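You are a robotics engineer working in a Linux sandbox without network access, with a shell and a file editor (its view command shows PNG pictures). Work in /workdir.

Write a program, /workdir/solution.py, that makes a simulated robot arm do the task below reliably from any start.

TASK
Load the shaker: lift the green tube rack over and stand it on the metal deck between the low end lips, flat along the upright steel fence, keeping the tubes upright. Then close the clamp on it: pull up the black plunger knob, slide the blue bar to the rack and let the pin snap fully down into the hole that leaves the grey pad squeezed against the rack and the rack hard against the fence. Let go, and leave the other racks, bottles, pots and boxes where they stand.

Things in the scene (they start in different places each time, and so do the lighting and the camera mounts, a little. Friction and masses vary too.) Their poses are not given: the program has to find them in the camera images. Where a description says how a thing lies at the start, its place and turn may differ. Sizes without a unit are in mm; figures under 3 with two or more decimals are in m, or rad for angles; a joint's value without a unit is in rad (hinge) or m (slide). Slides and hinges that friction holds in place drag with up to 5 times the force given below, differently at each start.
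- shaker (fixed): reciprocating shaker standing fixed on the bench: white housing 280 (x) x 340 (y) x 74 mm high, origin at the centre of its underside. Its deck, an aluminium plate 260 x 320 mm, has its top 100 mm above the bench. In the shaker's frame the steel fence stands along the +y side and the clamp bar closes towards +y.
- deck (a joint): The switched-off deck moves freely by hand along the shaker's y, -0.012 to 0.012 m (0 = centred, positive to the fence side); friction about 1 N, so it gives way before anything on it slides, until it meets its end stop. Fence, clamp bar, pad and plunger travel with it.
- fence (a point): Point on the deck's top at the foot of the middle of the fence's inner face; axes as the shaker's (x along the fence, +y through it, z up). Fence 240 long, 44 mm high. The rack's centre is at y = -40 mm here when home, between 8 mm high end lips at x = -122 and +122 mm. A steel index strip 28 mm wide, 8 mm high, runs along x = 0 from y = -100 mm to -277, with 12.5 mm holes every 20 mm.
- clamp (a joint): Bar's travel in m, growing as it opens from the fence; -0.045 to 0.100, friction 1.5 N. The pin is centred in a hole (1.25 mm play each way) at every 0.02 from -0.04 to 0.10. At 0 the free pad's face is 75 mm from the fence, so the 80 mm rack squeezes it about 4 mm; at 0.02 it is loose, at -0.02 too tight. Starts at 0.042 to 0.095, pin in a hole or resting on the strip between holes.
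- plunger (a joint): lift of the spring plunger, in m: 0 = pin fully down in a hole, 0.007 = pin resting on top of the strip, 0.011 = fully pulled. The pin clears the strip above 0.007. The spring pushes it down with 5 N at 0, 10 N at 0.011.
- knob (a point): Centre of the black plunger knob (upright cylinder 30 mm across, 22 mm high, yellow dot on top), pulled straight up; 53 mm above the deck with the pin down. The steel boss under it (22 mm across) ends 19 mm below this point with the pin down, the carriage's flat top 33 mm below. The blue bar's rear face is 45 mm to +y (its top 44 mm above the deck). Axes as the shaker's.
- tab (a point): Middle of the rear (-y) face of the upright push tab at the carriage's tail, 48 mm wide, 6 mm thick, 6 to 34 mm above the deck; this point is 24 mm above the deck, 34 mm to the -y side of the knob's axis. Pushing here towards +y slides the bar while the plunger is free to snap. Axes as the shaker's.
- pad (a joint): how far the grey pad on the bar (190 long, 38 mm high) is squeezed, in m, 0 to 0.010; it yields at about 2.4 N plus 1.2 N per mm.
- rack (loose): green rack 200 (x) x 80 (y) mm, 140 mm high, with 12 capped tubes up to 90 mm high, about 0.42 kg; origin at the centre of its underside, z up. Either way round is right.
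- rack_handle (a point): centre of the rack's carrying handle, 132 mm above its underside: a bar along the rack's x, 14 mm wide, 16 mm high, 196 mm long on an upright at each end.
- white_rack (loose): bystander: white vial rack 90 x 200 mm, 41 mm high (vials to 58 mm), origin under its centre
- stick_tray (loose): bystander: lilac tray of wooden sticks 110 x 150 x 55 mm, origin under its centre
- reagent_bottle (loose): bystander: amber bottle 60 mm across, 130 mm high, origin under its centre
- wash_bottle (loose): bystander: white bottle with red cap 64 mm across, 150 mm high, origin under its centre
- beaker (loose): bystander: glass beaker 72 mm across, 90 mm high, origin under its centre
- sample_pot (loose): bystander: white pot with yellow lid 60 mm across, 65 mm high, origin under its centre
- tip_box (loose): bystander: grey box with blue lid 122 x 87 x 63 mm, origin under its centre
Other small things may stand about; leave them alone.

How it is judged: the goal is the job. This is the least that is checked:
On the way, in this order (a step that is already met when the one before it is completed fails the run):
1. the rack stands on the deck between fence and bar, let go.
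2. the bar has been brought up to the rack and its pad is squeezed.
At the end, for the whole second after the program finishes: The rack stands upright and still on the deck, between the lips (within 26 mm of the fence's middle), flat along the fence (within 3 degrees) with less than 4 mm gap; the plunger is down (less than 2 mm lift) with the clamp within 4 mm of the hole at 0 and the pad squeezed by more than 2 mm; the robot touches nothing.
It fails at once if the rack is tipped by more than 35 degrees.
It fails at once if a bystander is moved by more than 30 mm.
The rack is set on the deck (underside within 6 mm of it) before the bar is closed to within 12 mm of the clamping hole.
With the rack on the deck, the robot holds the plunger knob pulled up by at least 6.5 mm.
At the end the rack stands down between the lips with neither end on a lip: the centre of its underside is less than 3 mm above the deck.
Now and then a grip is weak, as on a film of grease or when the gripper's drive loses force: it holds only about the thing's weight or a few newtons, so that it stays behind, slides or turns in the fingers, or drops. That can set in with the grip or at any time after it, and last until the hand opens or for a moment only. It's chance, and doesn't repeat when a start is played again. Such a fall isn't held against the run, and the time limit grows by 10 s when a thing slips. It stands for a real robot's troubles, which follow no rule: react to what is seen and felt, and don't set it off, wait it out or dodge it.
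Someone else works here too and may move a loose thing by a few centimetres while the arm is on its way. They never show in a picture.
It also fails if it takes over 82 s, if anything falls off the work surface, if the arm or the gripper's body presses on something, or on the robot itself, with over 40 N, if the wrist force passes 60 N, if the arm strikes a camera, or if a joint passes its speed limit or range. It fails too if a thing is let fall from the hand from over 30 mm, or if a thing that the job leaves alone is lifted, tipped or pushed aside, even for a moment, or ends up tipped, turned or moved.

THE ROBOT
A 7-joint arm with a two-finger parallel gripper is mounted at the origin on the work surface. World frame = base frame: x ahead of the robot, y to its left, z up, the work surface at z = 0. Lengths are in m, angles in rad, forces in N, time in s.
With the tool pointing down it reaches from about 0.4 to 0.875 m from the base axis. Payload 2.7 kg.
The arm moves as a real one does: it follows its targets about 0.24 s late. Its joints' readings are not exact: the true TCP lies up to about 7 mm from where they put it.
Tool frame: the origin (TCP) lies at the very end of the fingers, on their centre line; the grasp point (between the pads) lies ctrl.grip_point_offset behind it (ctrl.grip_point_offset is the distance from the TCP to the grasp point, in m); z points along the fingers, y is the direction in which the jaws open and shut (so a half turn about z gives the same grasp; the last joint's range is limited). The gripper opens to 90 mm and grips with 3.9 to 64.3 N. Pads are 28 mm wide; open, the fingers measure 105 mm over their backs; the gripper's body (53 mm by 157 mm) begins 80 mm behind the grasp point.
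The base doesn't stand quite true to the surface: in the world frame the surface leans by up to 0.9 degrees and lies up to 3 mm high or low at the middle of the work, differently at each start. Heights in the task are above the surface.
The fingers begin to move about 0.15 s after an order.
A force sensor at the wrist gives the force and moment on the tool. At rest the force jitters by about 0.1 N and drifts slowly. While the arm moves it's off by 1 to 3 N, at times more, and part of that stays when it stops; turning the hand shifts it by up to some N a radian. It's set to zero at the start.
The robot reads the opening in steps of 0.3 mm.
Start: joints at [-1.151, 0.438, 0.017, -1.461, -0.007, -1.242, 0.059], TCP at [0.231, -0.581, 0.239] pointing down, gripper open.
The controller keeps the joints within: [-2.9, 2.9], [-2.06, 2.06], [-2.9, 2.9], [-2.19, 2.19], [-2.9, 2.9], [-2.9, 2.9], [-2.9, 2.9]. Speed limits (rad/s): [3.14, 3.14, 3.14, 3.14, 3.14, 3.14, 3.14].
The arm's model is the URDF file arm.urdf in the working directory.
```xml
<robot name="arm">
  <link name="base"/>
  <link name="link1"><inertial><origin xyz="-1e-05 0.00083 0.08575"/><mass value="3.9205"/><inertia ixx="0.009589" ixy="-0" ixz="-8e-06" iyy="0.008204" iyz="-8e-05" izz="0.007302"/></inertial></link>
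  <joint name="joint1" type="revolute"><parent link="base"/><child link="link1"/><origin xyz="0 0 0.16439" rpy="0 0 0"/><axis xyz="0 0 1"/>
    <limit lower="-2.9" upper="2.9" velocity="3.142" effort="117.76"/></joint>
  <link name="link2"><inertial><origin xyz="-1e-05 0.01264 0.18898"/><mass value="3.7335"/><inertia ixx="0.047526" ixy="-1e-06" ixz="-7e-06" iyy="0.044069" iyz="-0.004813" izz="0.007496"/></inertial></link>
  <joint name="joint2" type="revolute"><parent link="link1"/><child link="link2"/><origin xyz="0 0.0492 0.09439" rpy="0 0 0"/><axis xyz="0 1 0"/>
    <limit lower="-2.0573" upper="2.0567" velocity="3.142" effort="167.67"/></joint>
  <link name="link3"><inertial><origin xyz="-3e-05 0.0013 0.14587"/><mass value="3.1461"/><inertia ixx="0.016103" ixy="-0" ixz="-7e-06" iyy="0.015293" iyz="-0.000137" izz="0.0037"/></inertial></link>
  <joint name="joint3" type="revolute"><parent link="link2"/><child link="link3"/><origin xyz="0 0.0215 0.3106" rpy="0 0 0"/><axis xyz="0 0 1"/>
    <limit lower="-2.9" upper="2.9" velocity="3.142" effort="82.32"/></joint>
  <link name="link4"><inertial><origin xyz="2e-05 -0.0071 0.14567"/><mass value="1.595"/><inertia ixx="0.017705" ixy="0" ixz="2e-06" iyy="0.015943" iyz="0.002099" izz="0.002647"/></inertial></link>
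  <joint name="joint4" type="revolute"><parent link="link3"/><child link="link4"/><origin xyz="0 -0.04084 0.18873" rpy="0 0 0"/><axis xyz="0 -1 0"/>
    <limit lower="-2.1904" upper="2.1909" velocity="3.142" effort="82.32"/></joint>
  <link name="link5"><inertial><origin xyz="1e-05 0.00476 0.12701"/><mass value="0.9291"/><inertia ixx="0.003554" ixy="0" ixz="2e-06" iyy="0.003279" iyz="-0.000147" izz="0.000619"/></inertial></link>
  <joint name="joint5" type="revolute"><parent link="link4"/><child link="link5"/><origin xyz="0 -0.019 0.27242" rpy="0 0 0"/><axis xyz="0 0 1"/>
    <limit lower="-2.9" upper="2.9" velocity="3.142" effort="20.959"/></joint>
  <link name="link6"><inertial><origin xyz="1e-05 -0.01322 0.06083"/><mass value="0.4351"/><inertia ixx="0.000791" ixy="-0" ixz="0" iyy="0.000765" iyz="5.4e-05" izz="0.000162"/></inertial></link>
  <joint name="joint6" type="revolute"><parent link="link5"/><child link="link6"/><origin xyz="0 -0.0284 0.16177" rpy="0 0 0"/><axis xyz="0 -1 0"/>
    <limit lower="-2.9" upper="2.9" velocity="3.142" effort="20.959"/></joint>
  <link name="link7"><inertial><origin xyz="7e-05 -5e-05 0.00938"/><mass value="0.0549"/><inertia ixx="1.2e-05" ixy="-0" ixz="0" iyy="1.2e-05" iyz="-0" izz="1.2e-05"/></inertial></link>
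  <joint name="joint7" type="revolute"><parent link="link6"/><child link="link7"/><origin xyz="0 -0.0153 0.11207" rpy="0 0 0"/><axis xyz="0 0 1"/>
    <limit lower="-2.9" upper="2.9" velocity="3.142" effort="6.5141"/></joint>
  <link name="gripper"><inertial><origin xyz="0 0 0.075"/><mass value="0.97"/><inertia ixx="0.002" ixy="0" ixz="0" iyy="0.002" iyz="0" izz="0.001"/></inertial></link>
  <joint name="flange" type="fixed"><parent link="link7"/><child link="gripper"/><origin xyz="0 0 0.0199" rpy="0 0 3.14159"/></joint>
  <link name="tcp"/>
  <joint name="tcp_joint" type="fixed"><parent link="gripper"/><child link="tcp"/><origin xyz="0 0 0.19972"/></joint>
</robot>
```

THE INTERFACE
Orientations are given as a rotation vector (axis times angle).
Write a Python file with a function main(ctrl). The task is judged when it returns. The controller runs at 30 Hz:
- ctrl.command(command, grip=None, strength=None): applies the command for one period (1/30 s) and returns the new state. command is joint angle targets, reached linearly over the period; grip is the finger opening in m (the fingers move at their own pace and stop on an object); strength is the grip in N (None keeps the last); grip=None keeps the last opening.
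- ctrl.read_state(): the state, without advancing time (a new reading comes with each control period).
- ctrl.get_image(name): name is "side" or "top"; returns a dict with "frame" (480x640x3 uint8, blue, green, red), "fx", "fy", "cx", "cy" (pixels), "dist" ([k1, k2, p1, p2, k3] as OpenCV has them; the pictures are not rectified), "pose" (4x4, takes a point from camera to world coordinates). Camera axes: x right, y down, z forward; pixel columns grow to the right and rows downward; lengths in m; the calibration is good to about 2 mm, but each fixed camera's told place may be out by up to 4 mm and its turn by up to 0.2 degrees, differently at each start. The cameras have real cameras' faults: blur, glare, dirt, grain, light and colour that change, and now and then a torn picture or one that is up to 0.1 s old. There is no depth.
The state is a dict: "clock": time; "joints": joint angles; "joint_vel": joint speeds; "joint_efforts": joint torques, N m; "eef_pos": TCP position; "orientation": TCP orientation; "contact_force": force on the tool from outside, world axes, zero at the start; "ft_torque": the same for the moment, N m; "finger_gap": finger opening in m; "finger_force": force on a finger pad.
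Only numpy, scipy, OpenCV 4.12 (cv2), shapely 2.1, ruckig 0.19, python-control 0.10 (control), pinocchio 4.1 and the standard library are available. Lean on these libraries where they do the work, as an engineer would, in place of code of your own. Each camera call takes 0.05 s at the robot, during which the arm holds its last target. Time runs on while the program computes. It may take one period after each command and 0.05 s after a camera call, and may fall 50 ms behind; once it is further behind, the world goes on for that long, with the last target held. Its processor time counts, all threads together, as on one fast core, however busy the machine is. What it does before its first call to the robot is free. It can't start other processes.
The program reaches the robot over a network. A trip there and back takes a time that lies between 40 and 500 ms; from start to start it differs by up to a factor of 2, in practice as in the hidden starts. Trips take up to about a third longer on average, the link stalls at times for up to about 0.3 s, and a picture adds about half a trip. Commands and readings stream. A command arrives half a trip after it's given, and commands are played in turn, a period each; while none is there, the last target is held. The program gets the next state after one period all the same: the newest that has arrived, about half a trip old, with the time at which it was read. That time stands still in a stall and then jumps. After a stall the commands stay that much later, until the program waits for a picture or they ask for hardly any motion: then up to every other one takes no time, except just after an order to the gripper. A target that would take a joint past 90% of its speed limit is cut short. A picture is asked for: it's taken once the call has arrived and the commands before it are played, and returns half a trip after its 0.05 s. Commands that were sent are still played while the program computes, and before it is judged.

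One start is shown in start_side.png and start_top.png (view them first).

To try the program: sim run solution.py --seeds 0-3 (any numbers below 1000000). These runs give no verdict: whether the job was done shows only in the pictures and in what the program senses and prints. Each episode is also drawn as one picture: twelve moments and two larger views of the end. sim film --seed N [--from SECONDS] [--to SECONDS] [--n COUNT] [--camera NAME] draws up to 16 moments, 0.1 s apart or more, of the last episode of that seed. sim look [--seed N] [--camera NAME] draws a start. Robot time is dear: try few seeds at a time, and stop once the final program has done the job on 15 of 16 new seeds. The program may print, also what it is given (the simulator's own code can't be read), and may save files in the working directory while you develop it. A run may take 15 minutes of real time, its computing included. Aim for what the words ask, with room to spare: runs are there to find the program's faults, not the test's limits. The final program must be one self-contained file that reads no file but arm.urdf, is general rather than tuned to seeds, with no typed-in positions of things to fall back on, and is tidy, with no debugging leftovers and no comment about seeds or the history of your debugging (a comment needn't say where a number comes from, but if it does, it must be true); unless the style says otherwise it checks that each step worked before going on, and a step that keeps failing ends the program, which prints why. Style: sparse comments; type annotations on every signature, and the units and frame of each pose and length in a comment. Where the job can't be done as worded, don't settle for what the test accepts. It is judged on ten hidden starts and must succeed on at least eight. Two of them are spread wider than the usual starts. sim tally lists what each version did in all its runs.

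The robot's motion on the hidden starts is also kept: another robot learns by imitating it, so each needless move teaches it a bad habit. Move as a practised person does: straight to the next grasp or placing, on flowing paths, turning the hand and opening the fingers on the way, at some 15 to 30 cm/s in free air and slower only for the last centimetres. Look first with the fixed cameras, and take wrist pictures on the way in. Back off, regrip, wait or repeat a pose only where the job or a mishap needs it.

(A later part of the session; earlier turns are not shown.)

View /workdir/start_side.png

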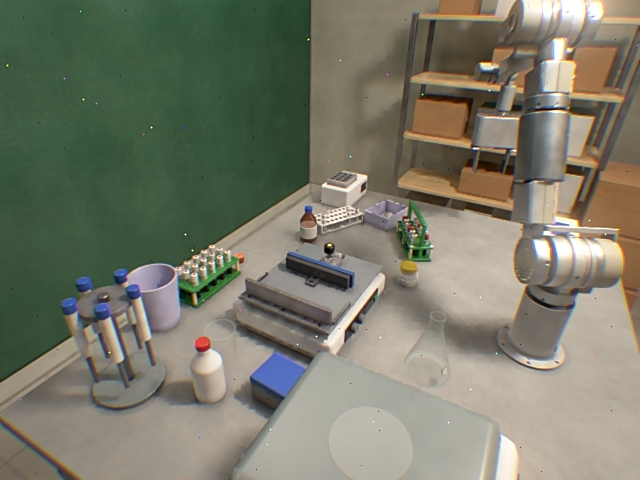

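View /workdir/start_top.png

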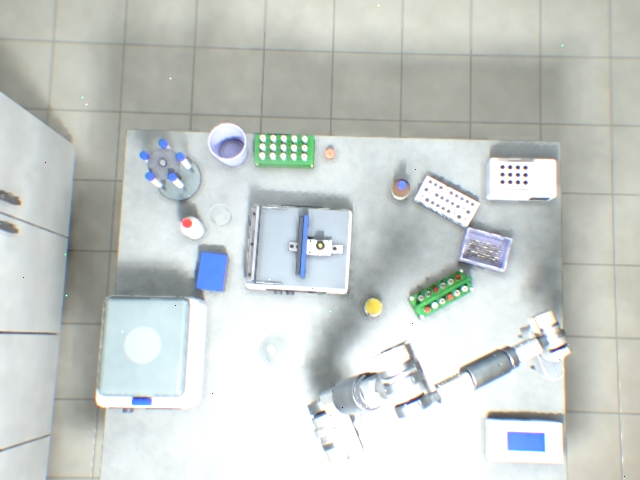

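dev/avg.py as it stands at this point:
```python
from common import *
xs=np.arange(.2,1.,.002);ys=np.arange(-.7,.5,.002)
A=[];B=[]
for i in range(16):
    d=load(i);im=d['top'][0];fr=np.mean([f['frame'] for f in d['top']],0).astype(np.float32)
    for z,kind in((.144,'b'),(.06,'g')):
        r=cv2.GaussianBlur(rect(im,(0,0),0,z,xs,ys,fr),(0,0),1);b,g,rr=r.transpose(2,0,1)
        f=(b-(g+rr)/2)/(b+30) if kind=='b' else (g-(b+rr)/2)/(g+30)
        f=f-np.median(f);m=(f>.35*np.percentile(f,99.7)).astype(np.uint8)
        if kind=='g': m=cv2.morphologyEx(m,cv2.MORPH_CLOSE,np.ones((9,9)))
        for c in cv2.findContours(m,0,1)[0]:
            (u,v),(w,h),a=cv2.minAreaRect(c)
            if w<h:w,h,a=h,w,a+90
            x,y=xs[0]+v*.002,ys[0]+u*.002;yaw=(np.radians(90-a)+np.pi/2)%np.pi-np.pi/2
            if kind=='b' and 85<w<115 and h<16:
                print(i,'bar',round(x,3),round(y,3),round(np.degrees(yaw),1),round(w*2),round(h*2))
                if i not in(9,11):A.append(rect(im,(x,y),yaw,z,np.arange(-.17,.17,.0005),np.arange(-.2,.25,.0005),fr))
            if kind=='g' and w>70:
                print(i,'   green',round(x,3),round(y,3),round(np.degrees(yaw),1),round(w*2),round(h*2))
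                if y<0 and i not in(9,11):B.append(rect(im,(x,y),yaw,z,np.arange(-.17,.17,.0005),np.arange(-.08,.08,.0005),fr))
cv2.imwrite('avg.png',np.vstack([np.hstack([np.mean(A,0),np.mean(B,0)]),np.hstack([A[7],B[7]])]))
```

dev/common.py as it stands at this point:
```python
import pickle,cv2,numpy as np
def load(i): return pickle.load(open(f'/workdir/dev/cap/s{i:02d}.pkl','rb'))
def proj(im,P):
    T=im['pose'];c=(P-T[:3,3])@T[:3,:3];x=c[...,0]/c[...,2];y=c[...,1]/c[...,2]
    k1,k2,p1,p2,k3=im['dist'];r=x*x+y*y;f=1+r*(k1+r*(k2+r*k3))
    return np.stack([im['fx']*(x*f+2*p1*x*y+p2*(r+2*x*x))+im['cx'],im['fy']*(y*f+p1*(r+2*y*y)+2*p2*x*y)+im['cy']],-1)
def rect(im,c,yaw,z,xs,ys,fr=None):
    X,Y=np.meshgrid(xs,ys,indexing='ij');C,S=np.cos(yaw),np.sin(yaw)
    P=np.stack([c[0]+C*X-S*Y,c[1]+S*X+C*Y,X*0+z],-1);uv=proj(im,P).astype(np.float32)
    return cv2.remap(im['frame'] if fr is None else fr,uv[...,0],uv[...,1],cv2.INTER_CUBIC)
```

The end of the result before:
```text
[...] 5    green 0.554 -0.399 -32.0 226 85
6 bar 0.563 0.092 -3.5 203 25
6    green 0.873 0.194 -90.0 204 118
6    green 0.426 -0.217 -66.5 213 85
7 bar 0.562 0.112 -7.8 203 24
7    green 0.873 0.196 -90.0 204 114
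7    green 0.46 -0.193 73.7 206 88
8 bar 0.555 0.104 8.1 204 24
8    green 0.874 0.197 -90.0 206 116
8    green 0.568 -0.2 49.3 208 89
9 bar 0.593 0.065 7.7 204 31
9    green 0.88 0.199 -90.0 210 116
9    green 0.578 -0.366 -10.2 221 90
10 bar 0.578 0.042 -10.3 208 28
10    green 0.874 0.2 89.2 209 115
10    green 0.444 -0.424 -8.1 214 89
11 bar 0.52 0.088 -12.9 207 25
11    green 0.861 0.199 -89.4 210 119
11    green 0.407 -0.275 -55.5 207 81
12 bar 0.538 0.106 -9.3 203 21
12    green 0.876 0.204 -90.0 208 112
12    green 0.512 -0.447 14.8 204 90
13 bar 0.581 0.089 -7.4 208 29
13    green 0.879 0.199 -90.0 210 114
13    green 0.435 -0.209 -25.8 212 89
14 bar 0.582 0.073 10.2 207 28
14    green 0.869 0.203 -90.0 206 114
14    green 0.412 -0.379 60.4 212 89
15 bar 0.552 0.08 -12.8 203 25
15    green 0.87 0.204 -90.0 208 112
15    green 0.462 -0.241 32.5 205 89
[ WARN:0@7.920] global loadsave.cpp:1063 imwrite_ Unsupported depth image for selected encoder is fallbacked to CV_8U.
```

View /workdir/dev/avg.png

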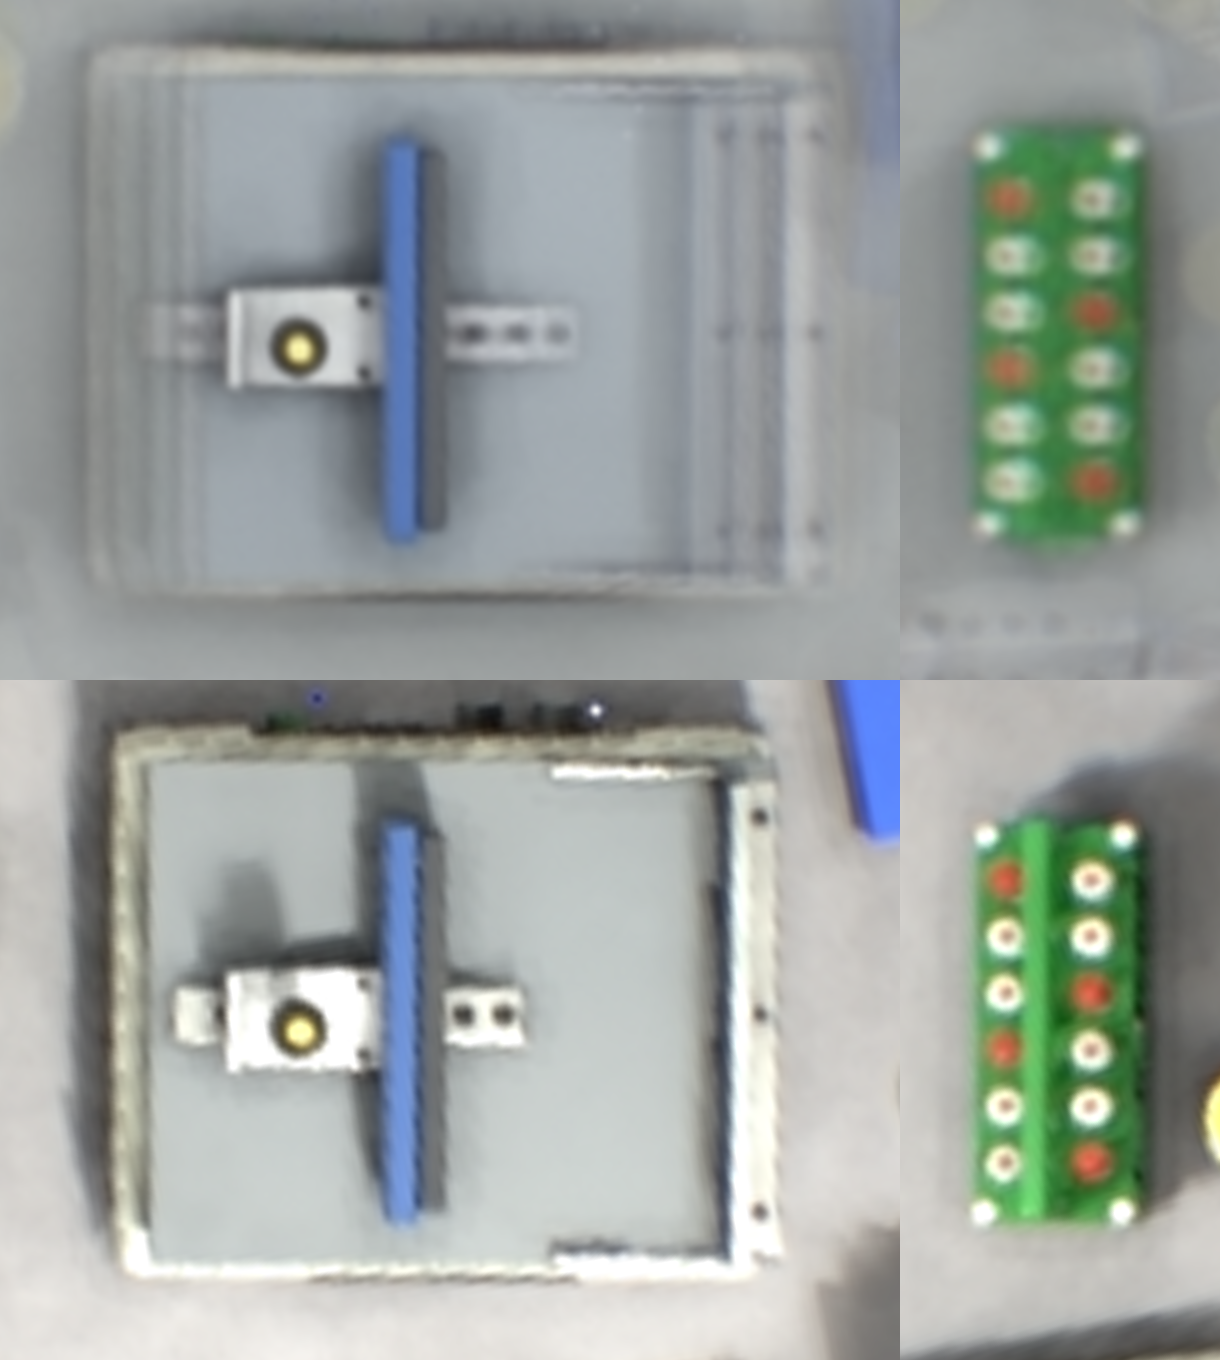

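```bash
cd /workdir/dev; cat > vis.py <<'E'
from __future__ import annotations
from dataclasses import dataclass
from typing import Callable
import cv2, numpy as np
from scipy.spatial.transform import Rotation
Array=np.ndarray
cv2.setNumThreads(1)
FINE=3

def transform(xyz,yaw=0.0,roll=0.0,pitch=0.0):
    T=np.eye(4);T[:3,3]=xyz
    T[:3,:3]=cv2.Rodrigues(np.array([0,0,float(yaw)]))[0]@cv2.Rodrigues(np.array([roll,pitch,0.]))[0]
    return T
def apply(T,P): return P@T[:3,:3].T+T[:3,3]

class View:
    def __init__(self,name,im,frame=None):
        self.name=name;self.im=im;self.origin=im['pose'][:3,3]
        self.bgr=(im['frame'] if frame is None else frame).astype(np.float32)
        self.shift=np.zeros(2);self.free=np.ones((480,640),np.uint8)
    def project(self,P):
        im=self.im;c=(P-self.origin)@im['pose'][:3,:3]
        x,y=c[...,0]/c[...,2],c[...,1]/c[...,2]
        k1,k2,p1,p2,k3=im['dist'];r=x*x+y*y;f=1+r*(k1+r*(k2+r*k3))
        u=x*f+2*p1*x*y+p2*(r+2*x*x);v=y*f+p1*(r+2*y*y)+2*p2*x*y
        return np.stack([im['fx']*u+im['cx'],im['fy']*v+im['cy']],-1)+self.shift

@dataclass
class Part:
    paint:str
    group:int
    pts:Array
    round:bool
def box(paint,group,x,y,z):
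    ring=[(x[0],y[0]),(x[1],y[0]),(x[1],y[1]),(x[0],y[1])]
    return Part(paint,group,np.array([(*p,h) for h in z for p in ring])/1000,False)
def rod(paint,group,x,y,r,z):
    a=np.arange(10)*np.pi/5;r*=1.03
    return Part(paint,group,np.array([(x+r*np.cos(t),y+r*np.sin(t),h) for h in z for t in a])/1000,True)

class Model:
    def __init__(self,parts,place):
        self.parts=parts;self.place=place
        self.pts=np.vstack([p.pts for p in parts])
        self.group=np.concatenate([[p.group]*len(p.pts) for p in parts])
        self.start=np.cumsum([0]+[len(p.pts) for p in parts])
    def vertices(self,x):
        T,slides=self.place(x)
        return T,self.pts+slides[self.group]
    def faces(self,view,x):
        T,V=self.vertices(x);eye=apply(np.linalg.inv(T),view.origin)
        lo=np.minimum.reduceat(V,self.start[:-1]);hi=np.maximum.reduceat(V,self.start[:-1])
        below=hi[:,None]<=lo[None]+1e-4
        behind=(below&(eye>hi)[:,None]).any(2)|(below.transpose(1,0,2)&(eye<lo)[:,None]).any(2)
        behind=behind&~behind.T
        waiting=behind.sum(0).astype(float);out=[];labels={}
        for _ in self.parts:
            i=int(np.argmin(waiting));waiting-=behind[i];waiting[i]=np.inf
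            p=self.parts[i];n=len(p.pts)//2;s=self.start[i];ring=np.arange(n)
            if p.round:
                hull=cv2.convexHull(view.project(apply(T,V[s:s+2*n])).astype(np.float32),returnPoints=False)[:,0]
                sides=[('side',hull)] if hi[i,2]-lo[i,2]>.0015 else []
            else:
                seen=(eye[1]<lo[i,1],eye[0]>hi[i,0],eye[1]>hi[i,1],eye[0]<lo[i,0])
                sides=[(k,np.array([k,(k+1)%4,(k+1)%4+4,k+4])) for k in range(4) if seen[k]]
            for key,idx in sides+[('top',ring+n)]:
                out.append((labels.setdefault((p.paint,key),len(labels)+1),idx+s))
        return out
    def pixels(self,view,x):
        T,V=self.vertices(x);return view.project(apply(T,V))

def bandpass(a,blur):
    a=cv2.GaussianBlur(a,(0,0),blur)
    return a-cv2.blur(a,(11,11))
MIX=np.array([[1/3,1/3,1/3],[1,-.5,-.5],[0,1,-1]],np.float32)
class Patch:
    def __init__(self,view,model,x,blur):
        self.view,self.model,self.blur=view,model,blur
        self.faces=model.faces(view,x);self.count=max(l for l,_ in self.faces)+1
        uv=model.pixels(view,x)
        self.lo=np.clip(uv.min(0)-9,0,(620,460)).astype(int);hi=np.clip(uv.max(0)+10,self.lo+16,(640,480)).astype(int)
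        self.size=tuple(hi-self.lo);self.crop=np.s_[self.lo[1]:hi[1],self.lo[0]:hi[0]]
        self.image=bandpass(cv2.transform(view.bgr[self.crop],MIX),blur)
        near=cv2.dilate(self.labels(x)[1::FINE,1::FINE],np.ones((7,7),np.uint8))>0
        self.use=np.flatnonzero(near&(view.free[self.crop]>0))
        self.seen=self.image.reshape(-1,3)[self.use]
        self.weight=np.ones(len(self.use),np.float32)
    def labels(self,x):
        uv=(((self.model.pixels(self.view,x)-self.lo+.5)*FINE-.5)*16).round().astype(np.int32)
        out=np.zeros((self.size[1]*FINE,self.size[0]*FINE),np.uint8)
        for l,idx in self.faces: cv2.fillConvexPoly(out,uv[idx],l,cv2.LINE_8,4)
        return out
    def soften(self,a): return bandpass(a,np.hypot(self.blur,.45))
    def colour(self,x):
        w,h=self.size;L=self.labels(x)
        cell=(np.arange(h*FINE)//FINE*w)[:,None]+np.arange(w*FINE)//FINE
        cover=np.bincount((cell*self.count+L).ravel(),minlength=w*h*self.count).astype(np.float32).reshape(h,w,-1)/FINE**2
        A=self.soften(cover).reshape(w*h,-1)[self.use]
        Aw=A*self.weight[:,None]
        c=np.linalg.solve(Aw.T@A+.01*np.eye(self.count),Aw.T@self.seen).astype(np.float32)
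        self.palette=np.zeros((256,1,3),np.float32);self.palette[:self.count,0]=c
        r=self.seen-A@c
        self.noise=np.maximum(1.25*np.abs(r).mean(0),.5)
        e=((r/self.noise)**2).sum(1)
        self.weight=1/(1+e/6)
        self.match=1-(r**2).sum(0)/(self.seen**2).sum(0)
        return r
    def draw(self,x):
        img=self.palette[:,0].take(self.labels(x),axis=0)
        return self.soften(cv2.resize(img,self.size,interpolation=cv2.INTER_AREA))
    def equations(self,x,steps):
        r=self.colour(x);base=self.draw(x);cols=[]
        for k,s in enumerate(steps):
            d=np.zeros(len(x));d[k]=s
            cols.append((self.draw(x+d)-self.draw(x-d))/(2*s) if s else 0*base)
        cols+=[-g for g in np.gradient(base,axis=(1,0))]
        w=np.sqrt(self.weight)[:,None]/self.noise/(6*self.blur)
        J=np.stack([(c.reshape(-1,3)[self.use]*w).ravel() for c in cols],1).astype(float)
        return J,(r*w).ravel()

SLACK={'top':1.3,'side':1.0}
def fit(model,views,x,steps,prior,spread,blurs=(1.6,1.6,1.1,1.1,.8,.8,.8),aim=False):
    x=np.array(x,float);n=len(x);m=n+2*len(views)
    for blur in blurs:
        ps=[Patch(v,model,x,blur) for v in views]
        info=np.r_[1/np.asarray(spread)**2,np.repeat([1/SLACK[v.name]**2 if aim else 1e9 for v in views],2)]
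        H=np.diag(info);g=info*np.r_[prior-x,np.concatenate([-v.shift*aim for v in views])]
        for k,p in enumerate(ps):
            if len(p.use)<100: continue
            p.colour(x)
            J,r=p.equations(x,steps);i=np.r_[:n,n+2*k,n+2*k+1]
            H[np.ix_(i,i)]+=J.T@J;g[i]+=J.T@r
        d=np.linalg.solve(H,g);x+=d[:n]
        for k,v in enumerate(views): v.shift=v.shift+d[n+2*k:n+2*k+2]
    return x,np.sqrt(np.diag(np.linalg.inv(H)))[:n],ps
E
cat > geo.py <<'E'
from vis import *
GS=dict(fy=141,hx=140,hy=170,hz=-26,dy0=-297,dy1=23,dt=5,ft=5,fl=22,flz=4,by=14,bx=100,l0=120,l1=126,ly0=-88,ly1=-4,p1=-87,pz0=3,pz1=41,b0=-91,barx=100,bz0=4,cy=-105,dot=7)
def shaker(g):
    g=type('G',(),g);P=[]
    P+=[box('housing',0,(-g.hx,g.hx),(-g.hy-g.fy,g.hy-g.fy),(-90,g.hz)),box('deck',1,(-130,130),(g.dy0,g.dy1),(-g.dt,0)),
        box('fence',1,(-120,120),(0,g.ft),(0,44)),box('flange',1,(-120,120),(g.ft,g.fl),(0,g.flz)),box('strip',1,(-14,14),(-277,-100),(0,8))]
    P+=[rod('bolt',1,x,g.by,4,(g.flz,g.flz+1)) for x in(-g.bx,0,g.bx)]
    P+=[rod('hole',1,0,y,6.25,(8,8.2)) for y in range(-250,-100,20)]
    P+=[box('lip',1,x,(g.ly0,g.ly1),(0,8)) for x in((g.l0,g.l1),(-g.l1,-g.l0))]
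    P+=[box('pad',2,(-95,95),(g.p1,-75),(max(g.pz0,8.2),g.pz1)),box('bar',2,(-g.barx,g.barx),(-105,g.b0),(8.2,44)),
        box('pad',2,(-95,-14),(g.p1,-75),(g.pz0,8.2)),box('pad',2,(14,95),(g.p1,-75),(g.pz0,8.2)),
        box('carriage',2,(-24,24),(-178,-105),(8.2,20)),box('tab',2,(-24,24),(-184,-178),(8.2,34)),rod('boss',2,0,-150,11,(20,34)),
        rod('knob',3,0,-150,15,(42,64)),rod('dot',3,0,-150,g.dot,(64,64.5))]
    def place(x):
        # x y z yaw of fence, deck, clamp, lift, roll, pitch
        return transform(x[:3],x[3],x[7],x[8]),np.array([[0,-x[4],0],[0,0,0],[0,-x[5],0],[0,-x[5],x[6]]])
    return Model(P,place)
GR=dict(bz=6,t0=46,t1=51,px=94,py=34,pr=4,pt=54,pitch=28.3,row=21.5,tr=6.5,cr=8.5,c0=72,c1=90,ux=86,uy=7,dot=3)
def rack(g):
    g=type('G',(),g)
    P=[box('base',0,(-100,100),(-40,40),(0,g.bz)),box('plate',0,(-100,100),(-40,40),(g.t0,g.t1)),box('handle',0,(-98,98),(-7,7),(124,140))]
    P+=[box('handle',0,x,(-g.uy,g.uy),(g.t1,124)) for x in((g.ux,98),(-98,-g.ux))]
    for s in(-1,1):
        P+=[rod('post',0,x,s*g.py,g.pr,(g.bz,g.t0)) for x in(-g.px,0,g.px)]
        P+=[rod('stud',0,x,s*g.py,g.pr,(g.t1,g.pt)) for x in(-g.px,g.px)]
        for k in range(6):
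            x,y=s*(k-2.5)*g.pitch,s*g.row;red=k%3==2
            P+=[rod('blood',0,x,y,g.tr,(g.bz,g.t0)),rod('tube',0,x,y,g.tr,(g.t1,g.c0)),rod('red' if red else 'cap',0,x,y,g.cr,(g.c0,g.c1))]
            if not red:P.append(rod('spot',0,x,y,g.dot,(g.c1,g.c1+.2)))
    return Model(P,lambda x:(transform(x[:3],*x[3:6]),np.zeros((1,3))))
def show(ps,x,z=4):
    out=[]
    for p in ps:
        L=p.labels(x);raw=cv2.resize(p.view.bgr[p.crop],None,fx=3,fy=3,interpolation=cv2.INTER_CUBIC)
        raw=raw*min(3,230/np.percentile(raw,97))
        e=(L!=np.roll(L,1,0))|(L!=np.roll(L,1,1));o=raw.copy();o[e]=o[e]*.4+np.array([255,0,255])*.6
        o[cv2.resize(p.view.free[p.crop],None,fx=3,fy=3,interpolation=0)==0]*=.5
        t=np.hstack([raw,o]);out.append(t)
    h=max(o.shape[0] for o in out)
    return np.hstack([np.pad(o,((0,h-o.shape[0]),(0,0),(0,0))) for o in out]).clip(0,255).astype(np.uint8)
def sheet(name,ims):
    w=max(o.shape[1] for o in ims);cv2.imwrite(name,np.vstack([np.pad(o,((0,0),(0,w-o.shape[1]),(0,0))) for o in ims]))
E
python avg.py 2>/dev/null > crude.txt
cat > t1.py <<'E'
from common import *;from geo import *;import time
np.set_printoptions(precision=1,suppress=True,linewidth=200)
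bars={};racks={};i=0
for l in open('crude.txt'):
    w=l.split();v=[float(w[2]),float(w[3]),np.radians(float(w[4]))]
    if w[1]=='bar':bars[int(w[0])]=v
    elif v[1]<0:racks[int(w[0])]=v
S=shaker(GS);R=rack(GR);ims=[];imr=[];res={}
for i in range(16):
    d=load(i);V=[View(n,d[n][0]) for n in('top','side')];bx,by,a=bars[i];t=time.process_time()
    def guess(c,dk=0):return np.array([bx-np.sin(a)*(.098+c),by+np.cos(a)*(.098+c),.1,a,dk,c,.003,0,0])
    def sc(x):
        ps=[Patch(v,S,x,1.3) for v in V];[p.colour(x) for p in ps];return sum(p.match[0] for p in ps)
    cs=np.arange(.04,.1,.005);s=[sc(guess(c)) for c in cs];x=guess(cs[np.argmax(s)])
    x,sd,ps=fit(S,V,x,[.0015]*3+[.01]+[.0015]*3+[.01,.01],x,[.05,.05,.002,.1,.02,.02,.005,.01,.01],aim=True,blurs=(2,2,1.6,1.6,1.1,1.1,.8,.8,.8,.8))
    print(i,x*1000,sd*1000,V[0].shift,V[1].shift,[p.match*100 for p in ps],round(time.process_time()-t,2));ims.append(show(ps,x))
    y=np.array([*racks[i][:2],0,racks[i][2],0,0]);t=time.process_time()
    y,sd,ps=fit(R,V,y,[.0015]*3+[.015,.015,.015],y,[.05,.05,.005,.2,.01,.01],blurs=(2,2,1.6,1.6,1.1,1.1,.8,.8,.8,.8))
    print('    ',y*1000,sd*1000,[p.match*100 for p in ps],round(time.process_time()-t,2));imr.append(show(ps,y))
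    res[i]=(x,y,[v.shift for v in V])
pickle.dump(res,open('res.pkl','wb'));sheet('a.png',[ims[1],ims[7],ims[11]]);sheet('b.png',[imr[k] for k in(1,7,8,9,11,12)])
E
OPENBLAS_NUM_THREADS=1 python t1.py
```

View /workdir/dev/a.png

View /workdir/dev/b.png

```text
0 [525.2 293.7  99.8 222.5  -6.2  53.3   7.2 -30.5  20.6] [0.4 0.4 0.4 0.9 0.3 0.2 0.5 1.4 1.6] [0.1 0.3] [0.1 0.1] [array([68.3, 91.6, 79.1], dtype=float32), array([50.6, 64. , 39.4], dtype=float32)] 4.62
     [  542.1  -281.9     3.7 -1467.4    -4.7    12.5] [0.3 0.4 0.5 2.4 3.3 4.5] [array([86.1, 58.7, 89.8], dtype=float32), array([45.1, 59. , 80.3], dtype=float32)] 1.18
1 [582.1 290.1  97.2  31.8   1.9  60.2   6.9 -11.2   4.8] [0.5 0.4 0.5 1.1 0.4 0.2 0.6 1.6 1.8] [-0.3 -0.2] [1.6 0.1] [array([57.7, 81.7, 66.8], dtype=float32), array([44.2, 55.2, 22.1], dtype=float32)] 4.47
     [ 584.2 -191.2   -0.1  -83.1    9.     3.2] [0.2 0.3 0.3 2.3 3.5 3.1] [array([89.3, 65.2, 92.2], dtype=float32), array([69.4, 72.6, 85.5], dtype=float32)] 1.41
2 [525.5 235.8  98.4  41.2  -3.4  50.2   6.   -0.1  -6. ] [0.4 0.3 0.4 1.  0.4 0.2 0.7 1.7 1.8] [-0.1 -0.9] [-1.2  0.2] [array([58.9, 92. , 80.8], dtype=float32), array([25.3, 57.4, 38.7], dtype=float32)] 4.29
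     [  474.6  -278.5    -0.9 -1295.4    13.7     8.5] [0.3 0.4 0.6 2.1 3.4 4.6] [array([83.8, 58.7, 94.2], dtype=float32), array([57.9, 63.4, 83.1], dtype=float32)] 1.42
3 [ 579.8  239.9  100.6 -204.2   -6.8   87.2    6.2    5.8    1.2] [0.7 0.7 0.8 1.2 0.4 0.2 0.7 1.8 2.1] [-0.1 -0.4] [0.7 0.7] [array([57.9, 80.9, 53.3], dtype=float32), array([25.9, 51.5, 36.4], dtype=float32)] 4.98
     [ 546.  -327.    -2.2 -224.8    2.3   -9.1] [0.3 0.4 0.3 2.7 3.7 3.7] [array([88.1, 55.5, 83.8], dtype=float32), array([41.3, 65.8, 82.7], dtype=float32)] 1.48
4 [ 590.3  258.6  101.8 -105.4   -7.4  100.6    7.    20.5    5.3] [0.3 0.4 0.4 0.9 0.6 0.2 0.8 1.5 1.6] [-1.7  0.6] [0.1 0.1] [array([51.5, 86.2, 76.8], dtype=float32), array([39. , 64.1, 39.1], dtype=float32)] 4.25
     [  507.6  -388.7    -3.3 -1511.6    13.5     9.6] [0.3 0.4 0.5 2.4 3.5 4.4] [array([91.8, 65.6, 82.4], dtype=float32), array([57.2, 38.4, 76.4], dtype=float32)] 1.19
5 [ 613.5  255.9  100.6 -212.3    2.5   72.6    8.5    3.8   15.4] [0.5 0.4 0.6 0.8 0.3 0.2 0.8 1.4 1.9] [-0.1  0.5] [-0.2  0.7] [array([67.6, 94. , 89. ], dtype=float32), array([22.6, 50.7, 32.5], dtype=float32)] 2.77
     [ 552.8 -399.5    0.8 -554.2   -1.9    6.1] [0.4 0.4 0.5 3.4 4.8 4.8] [array([73.6, 52.5, 85.3], dtype=float32), array([43.1, 25.2, 70.4], dtype=float32)] 1.23
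6 [573.4 247.   99.2 -60.3  -0.7  55.1   7.1 -10.7  12.7] [0.4 0.4 0.6 1.1 0.3 0.2 0.5 1.3 1.7] [0.6 1.3] [-0.  -0.1] [array([66.1, 86.2, 64.5], dtype=float32), array([26.2, 59.5, 30.3], dtype=float32)] 3.15
     [  427.4  -213.1     2.4 -1163.1    -7.5     7.4] [0.4 0.4 0.5 2.5 4.1 4.8] [array([83.1, 47.1, 90.7], dtype=float32), array([57.3, 34.2, 70.3], dtype=float32)] 0.88
7 [ 584.4  274.6   97.9 -135.9   -3.2   65.9    7.2   -7.2   -6.6] [0.4 0.4 0.6 0.8 0.3 0.1 0.8 1.5 1.5] [ 0.3 -0.6] [-1.5 -0.7] [array([68.3, 92.2, 85.7], dtype=float32), array([33.2, 58.1, 35.8], dtype=float32)] 3.94
     [ 462.3 -191.5   -2.8 1285.    -6.2  -15.3] [0.3 0.4 0.4 2.2 3.3 3.9] [array([84.6, 54.8, 93.8], dtype=float32), array([57.1, 37.9, 78.2], dtype=float32)] 1.43
8 [532.  270.4  98.  144.    5.8  71.6   8.   -7.4   8.9] [0.4 0.4 0.5 1.1 0.6 0.2 0.7 1.8 1.9] [-0.3  0.6] [ 0.9 -0.2] [array([60.9, 82.7, 70. ], dtype=float32), array([38.3, 57.6, 27. ], dtype=float32)] 3.74
     [ 571.2 -206.2   -1.6  859.1    0.1   -1.9] [0.4 0.4 0.4 2.8 3.8 4.1] [array([89. , 64.1, 87.2], dtype=float32), array([37.6, 44.7, 78.4], dtype=float32)] 0.78
9 [573.7 208.2 100.1 138.2   1.9  45.7  -2.6  -9.3  13.5] [0.7 0.5 0.7 1.5 0.8 0.3 0.6 1.5 2. ] [ 0.5 -0.2] [0.3 0.6] [array([39.4, 74. , 65.6], dtype=float32), array([30.8, 70.8, 45.9], dtype=float32)] 3.56
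     [ 574.1 -366.8   -2.1 -182.1   -2.7   11.5] [0.3 0.4 0.3 3.  3.9 3.6] [array([80. , 66.5, 84. ], dtype=float32), array([71.1, 57. , 84.3], dtype=float32)] 1.12
10 [ 610.5  228.    96.8 -178.2    1.6   93.8    6.9    1.2   18.9] [0.4 0.4 0.5 1.  0.5 0.2 0.6 1.4 1.8] [-1.  0.] [-0.9 -0.1] [array([51.2, 89.4, 84.3], dtype=float32), array([35.1, 64.3, 31.5], dtype=float32)] 4.41
     [ 439.6 -430.1   -2.3 -145.9    9.6   13.4] [0.4 0.4 0.4 3.3 4.  4.3] [array([84.1, 59.1, 80. ], dtype=float32), array([66.5, 36. , 71.4], dtype=float32)] 1.45
11 [ 560.7  253.6  101.1 -229.3    4.    72.8    6.9   -1.8   -7.9] [0.6 0.4 0.7 1.2 0.8 0.3 0.9 2.1 2. ] [-0.1  0.5] [-2.2  0.4] [array([51.6, 87.7, 54.1], dtype=float32), array([25.4, 54.5, 27.5], dtype=float32)] 4.46
     [ 404.2 -278.1    0.4 -948.7   -0.4   -2.1] [0.5 0.5 0.5 3.9 5.4 4.9] [array([41. , 46.7, 55.5], dtype=float32), array([57.4, 34. , 73.9], dtype=float32)] 1.43
12 [ 567.2  288.8   96.7 -161.7   -8.1   89.1    8.3   -8.3   -8.5] [0.5 0.4 0.5 1.  0.3 0.2 0.7 1.3 1.9] [-0.5 -0.5] [-0.6 -0.6] [array([60.8, 90.1, 77.5], dtype=float32), array([56.7, 38.3, 28.9], dtype=float32)] 4.55
     [ 511.  -452.2    1.4  261.3   -1.    -8.9] [0.4 0.5 0.4 4.  4.5 4.2] [array([49.7, 67.2, 69.5], dtype=float32), array([64.8, 37.2, 73.8], dtype=float32)] 1.17
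13 [ 601.5  282.1   97.8 -118.7    4.6   97.1    7.4   -4.    13.2] [0.6 0.5 0.6 1.1 0.3 0.2 0.6 1.5 1.8] [-0.1 -0.5] [0.9 0.1] [array([61.5, 81.5, 47.1], dtype=float32), array([25.5, 69.3, 43.8], dtype=float32)] 4.27
     [ 430.  -209.8    2.  -445.3    0.     3.2] [0.3 0.4 0.4 2.8 4.  3.9] [array([78.2, 54.1, 90.6], dtype=float32), array([56.7, 39.8, 67.6], dtype=float32)] 1.51
14 [551.7 245.1  97.8 180.8  -5.7  77.3   7.1  -1.6  -3.4] [0.5 0.4 0.5 1.  0.5 0.2 0.8 1.1 1.6] [-0.6 -0. ] [-1.1 -0.9] [array([54.6, 92.3, 79.1], dtype=float32), array([67.5, 52.9, 45.7], dtype=float32)] 4.07
     [ 418.4 -381.3   -0.8 1055.    -9.8   -5.8] [0.3 0.4 0.4 2.7 3.7 3.7] [array([82. , 54.6, 89.6], dtype=float32), array([64.9, 35.1, 77.8], dtype=float32)] 1.4
15 [ 596.1  266.5   97.7 -229.8   -7.6   95.4    6.5    8.1   -0.3] [0.3 0.3 0.5 0.9 0.4 0.1 0.9 1.3 1.5] [-0.9 -0.4] [-0.9 -0.2] [array([69.6, 91.2, 77.9], dtype=float32), array([62.1, 47.4, 45.5], dtype=float32)] 4.71
     [ 461.4 -249.    -5.8  562.8    1.9   -1. ] [0.4 0.4 0.4 2.9 4.  4.2] [array([66.7, 44.2, 92.5], dtype=float32), array([46.6, 23.3, 77.5], dtype=float32)] 1.6
```

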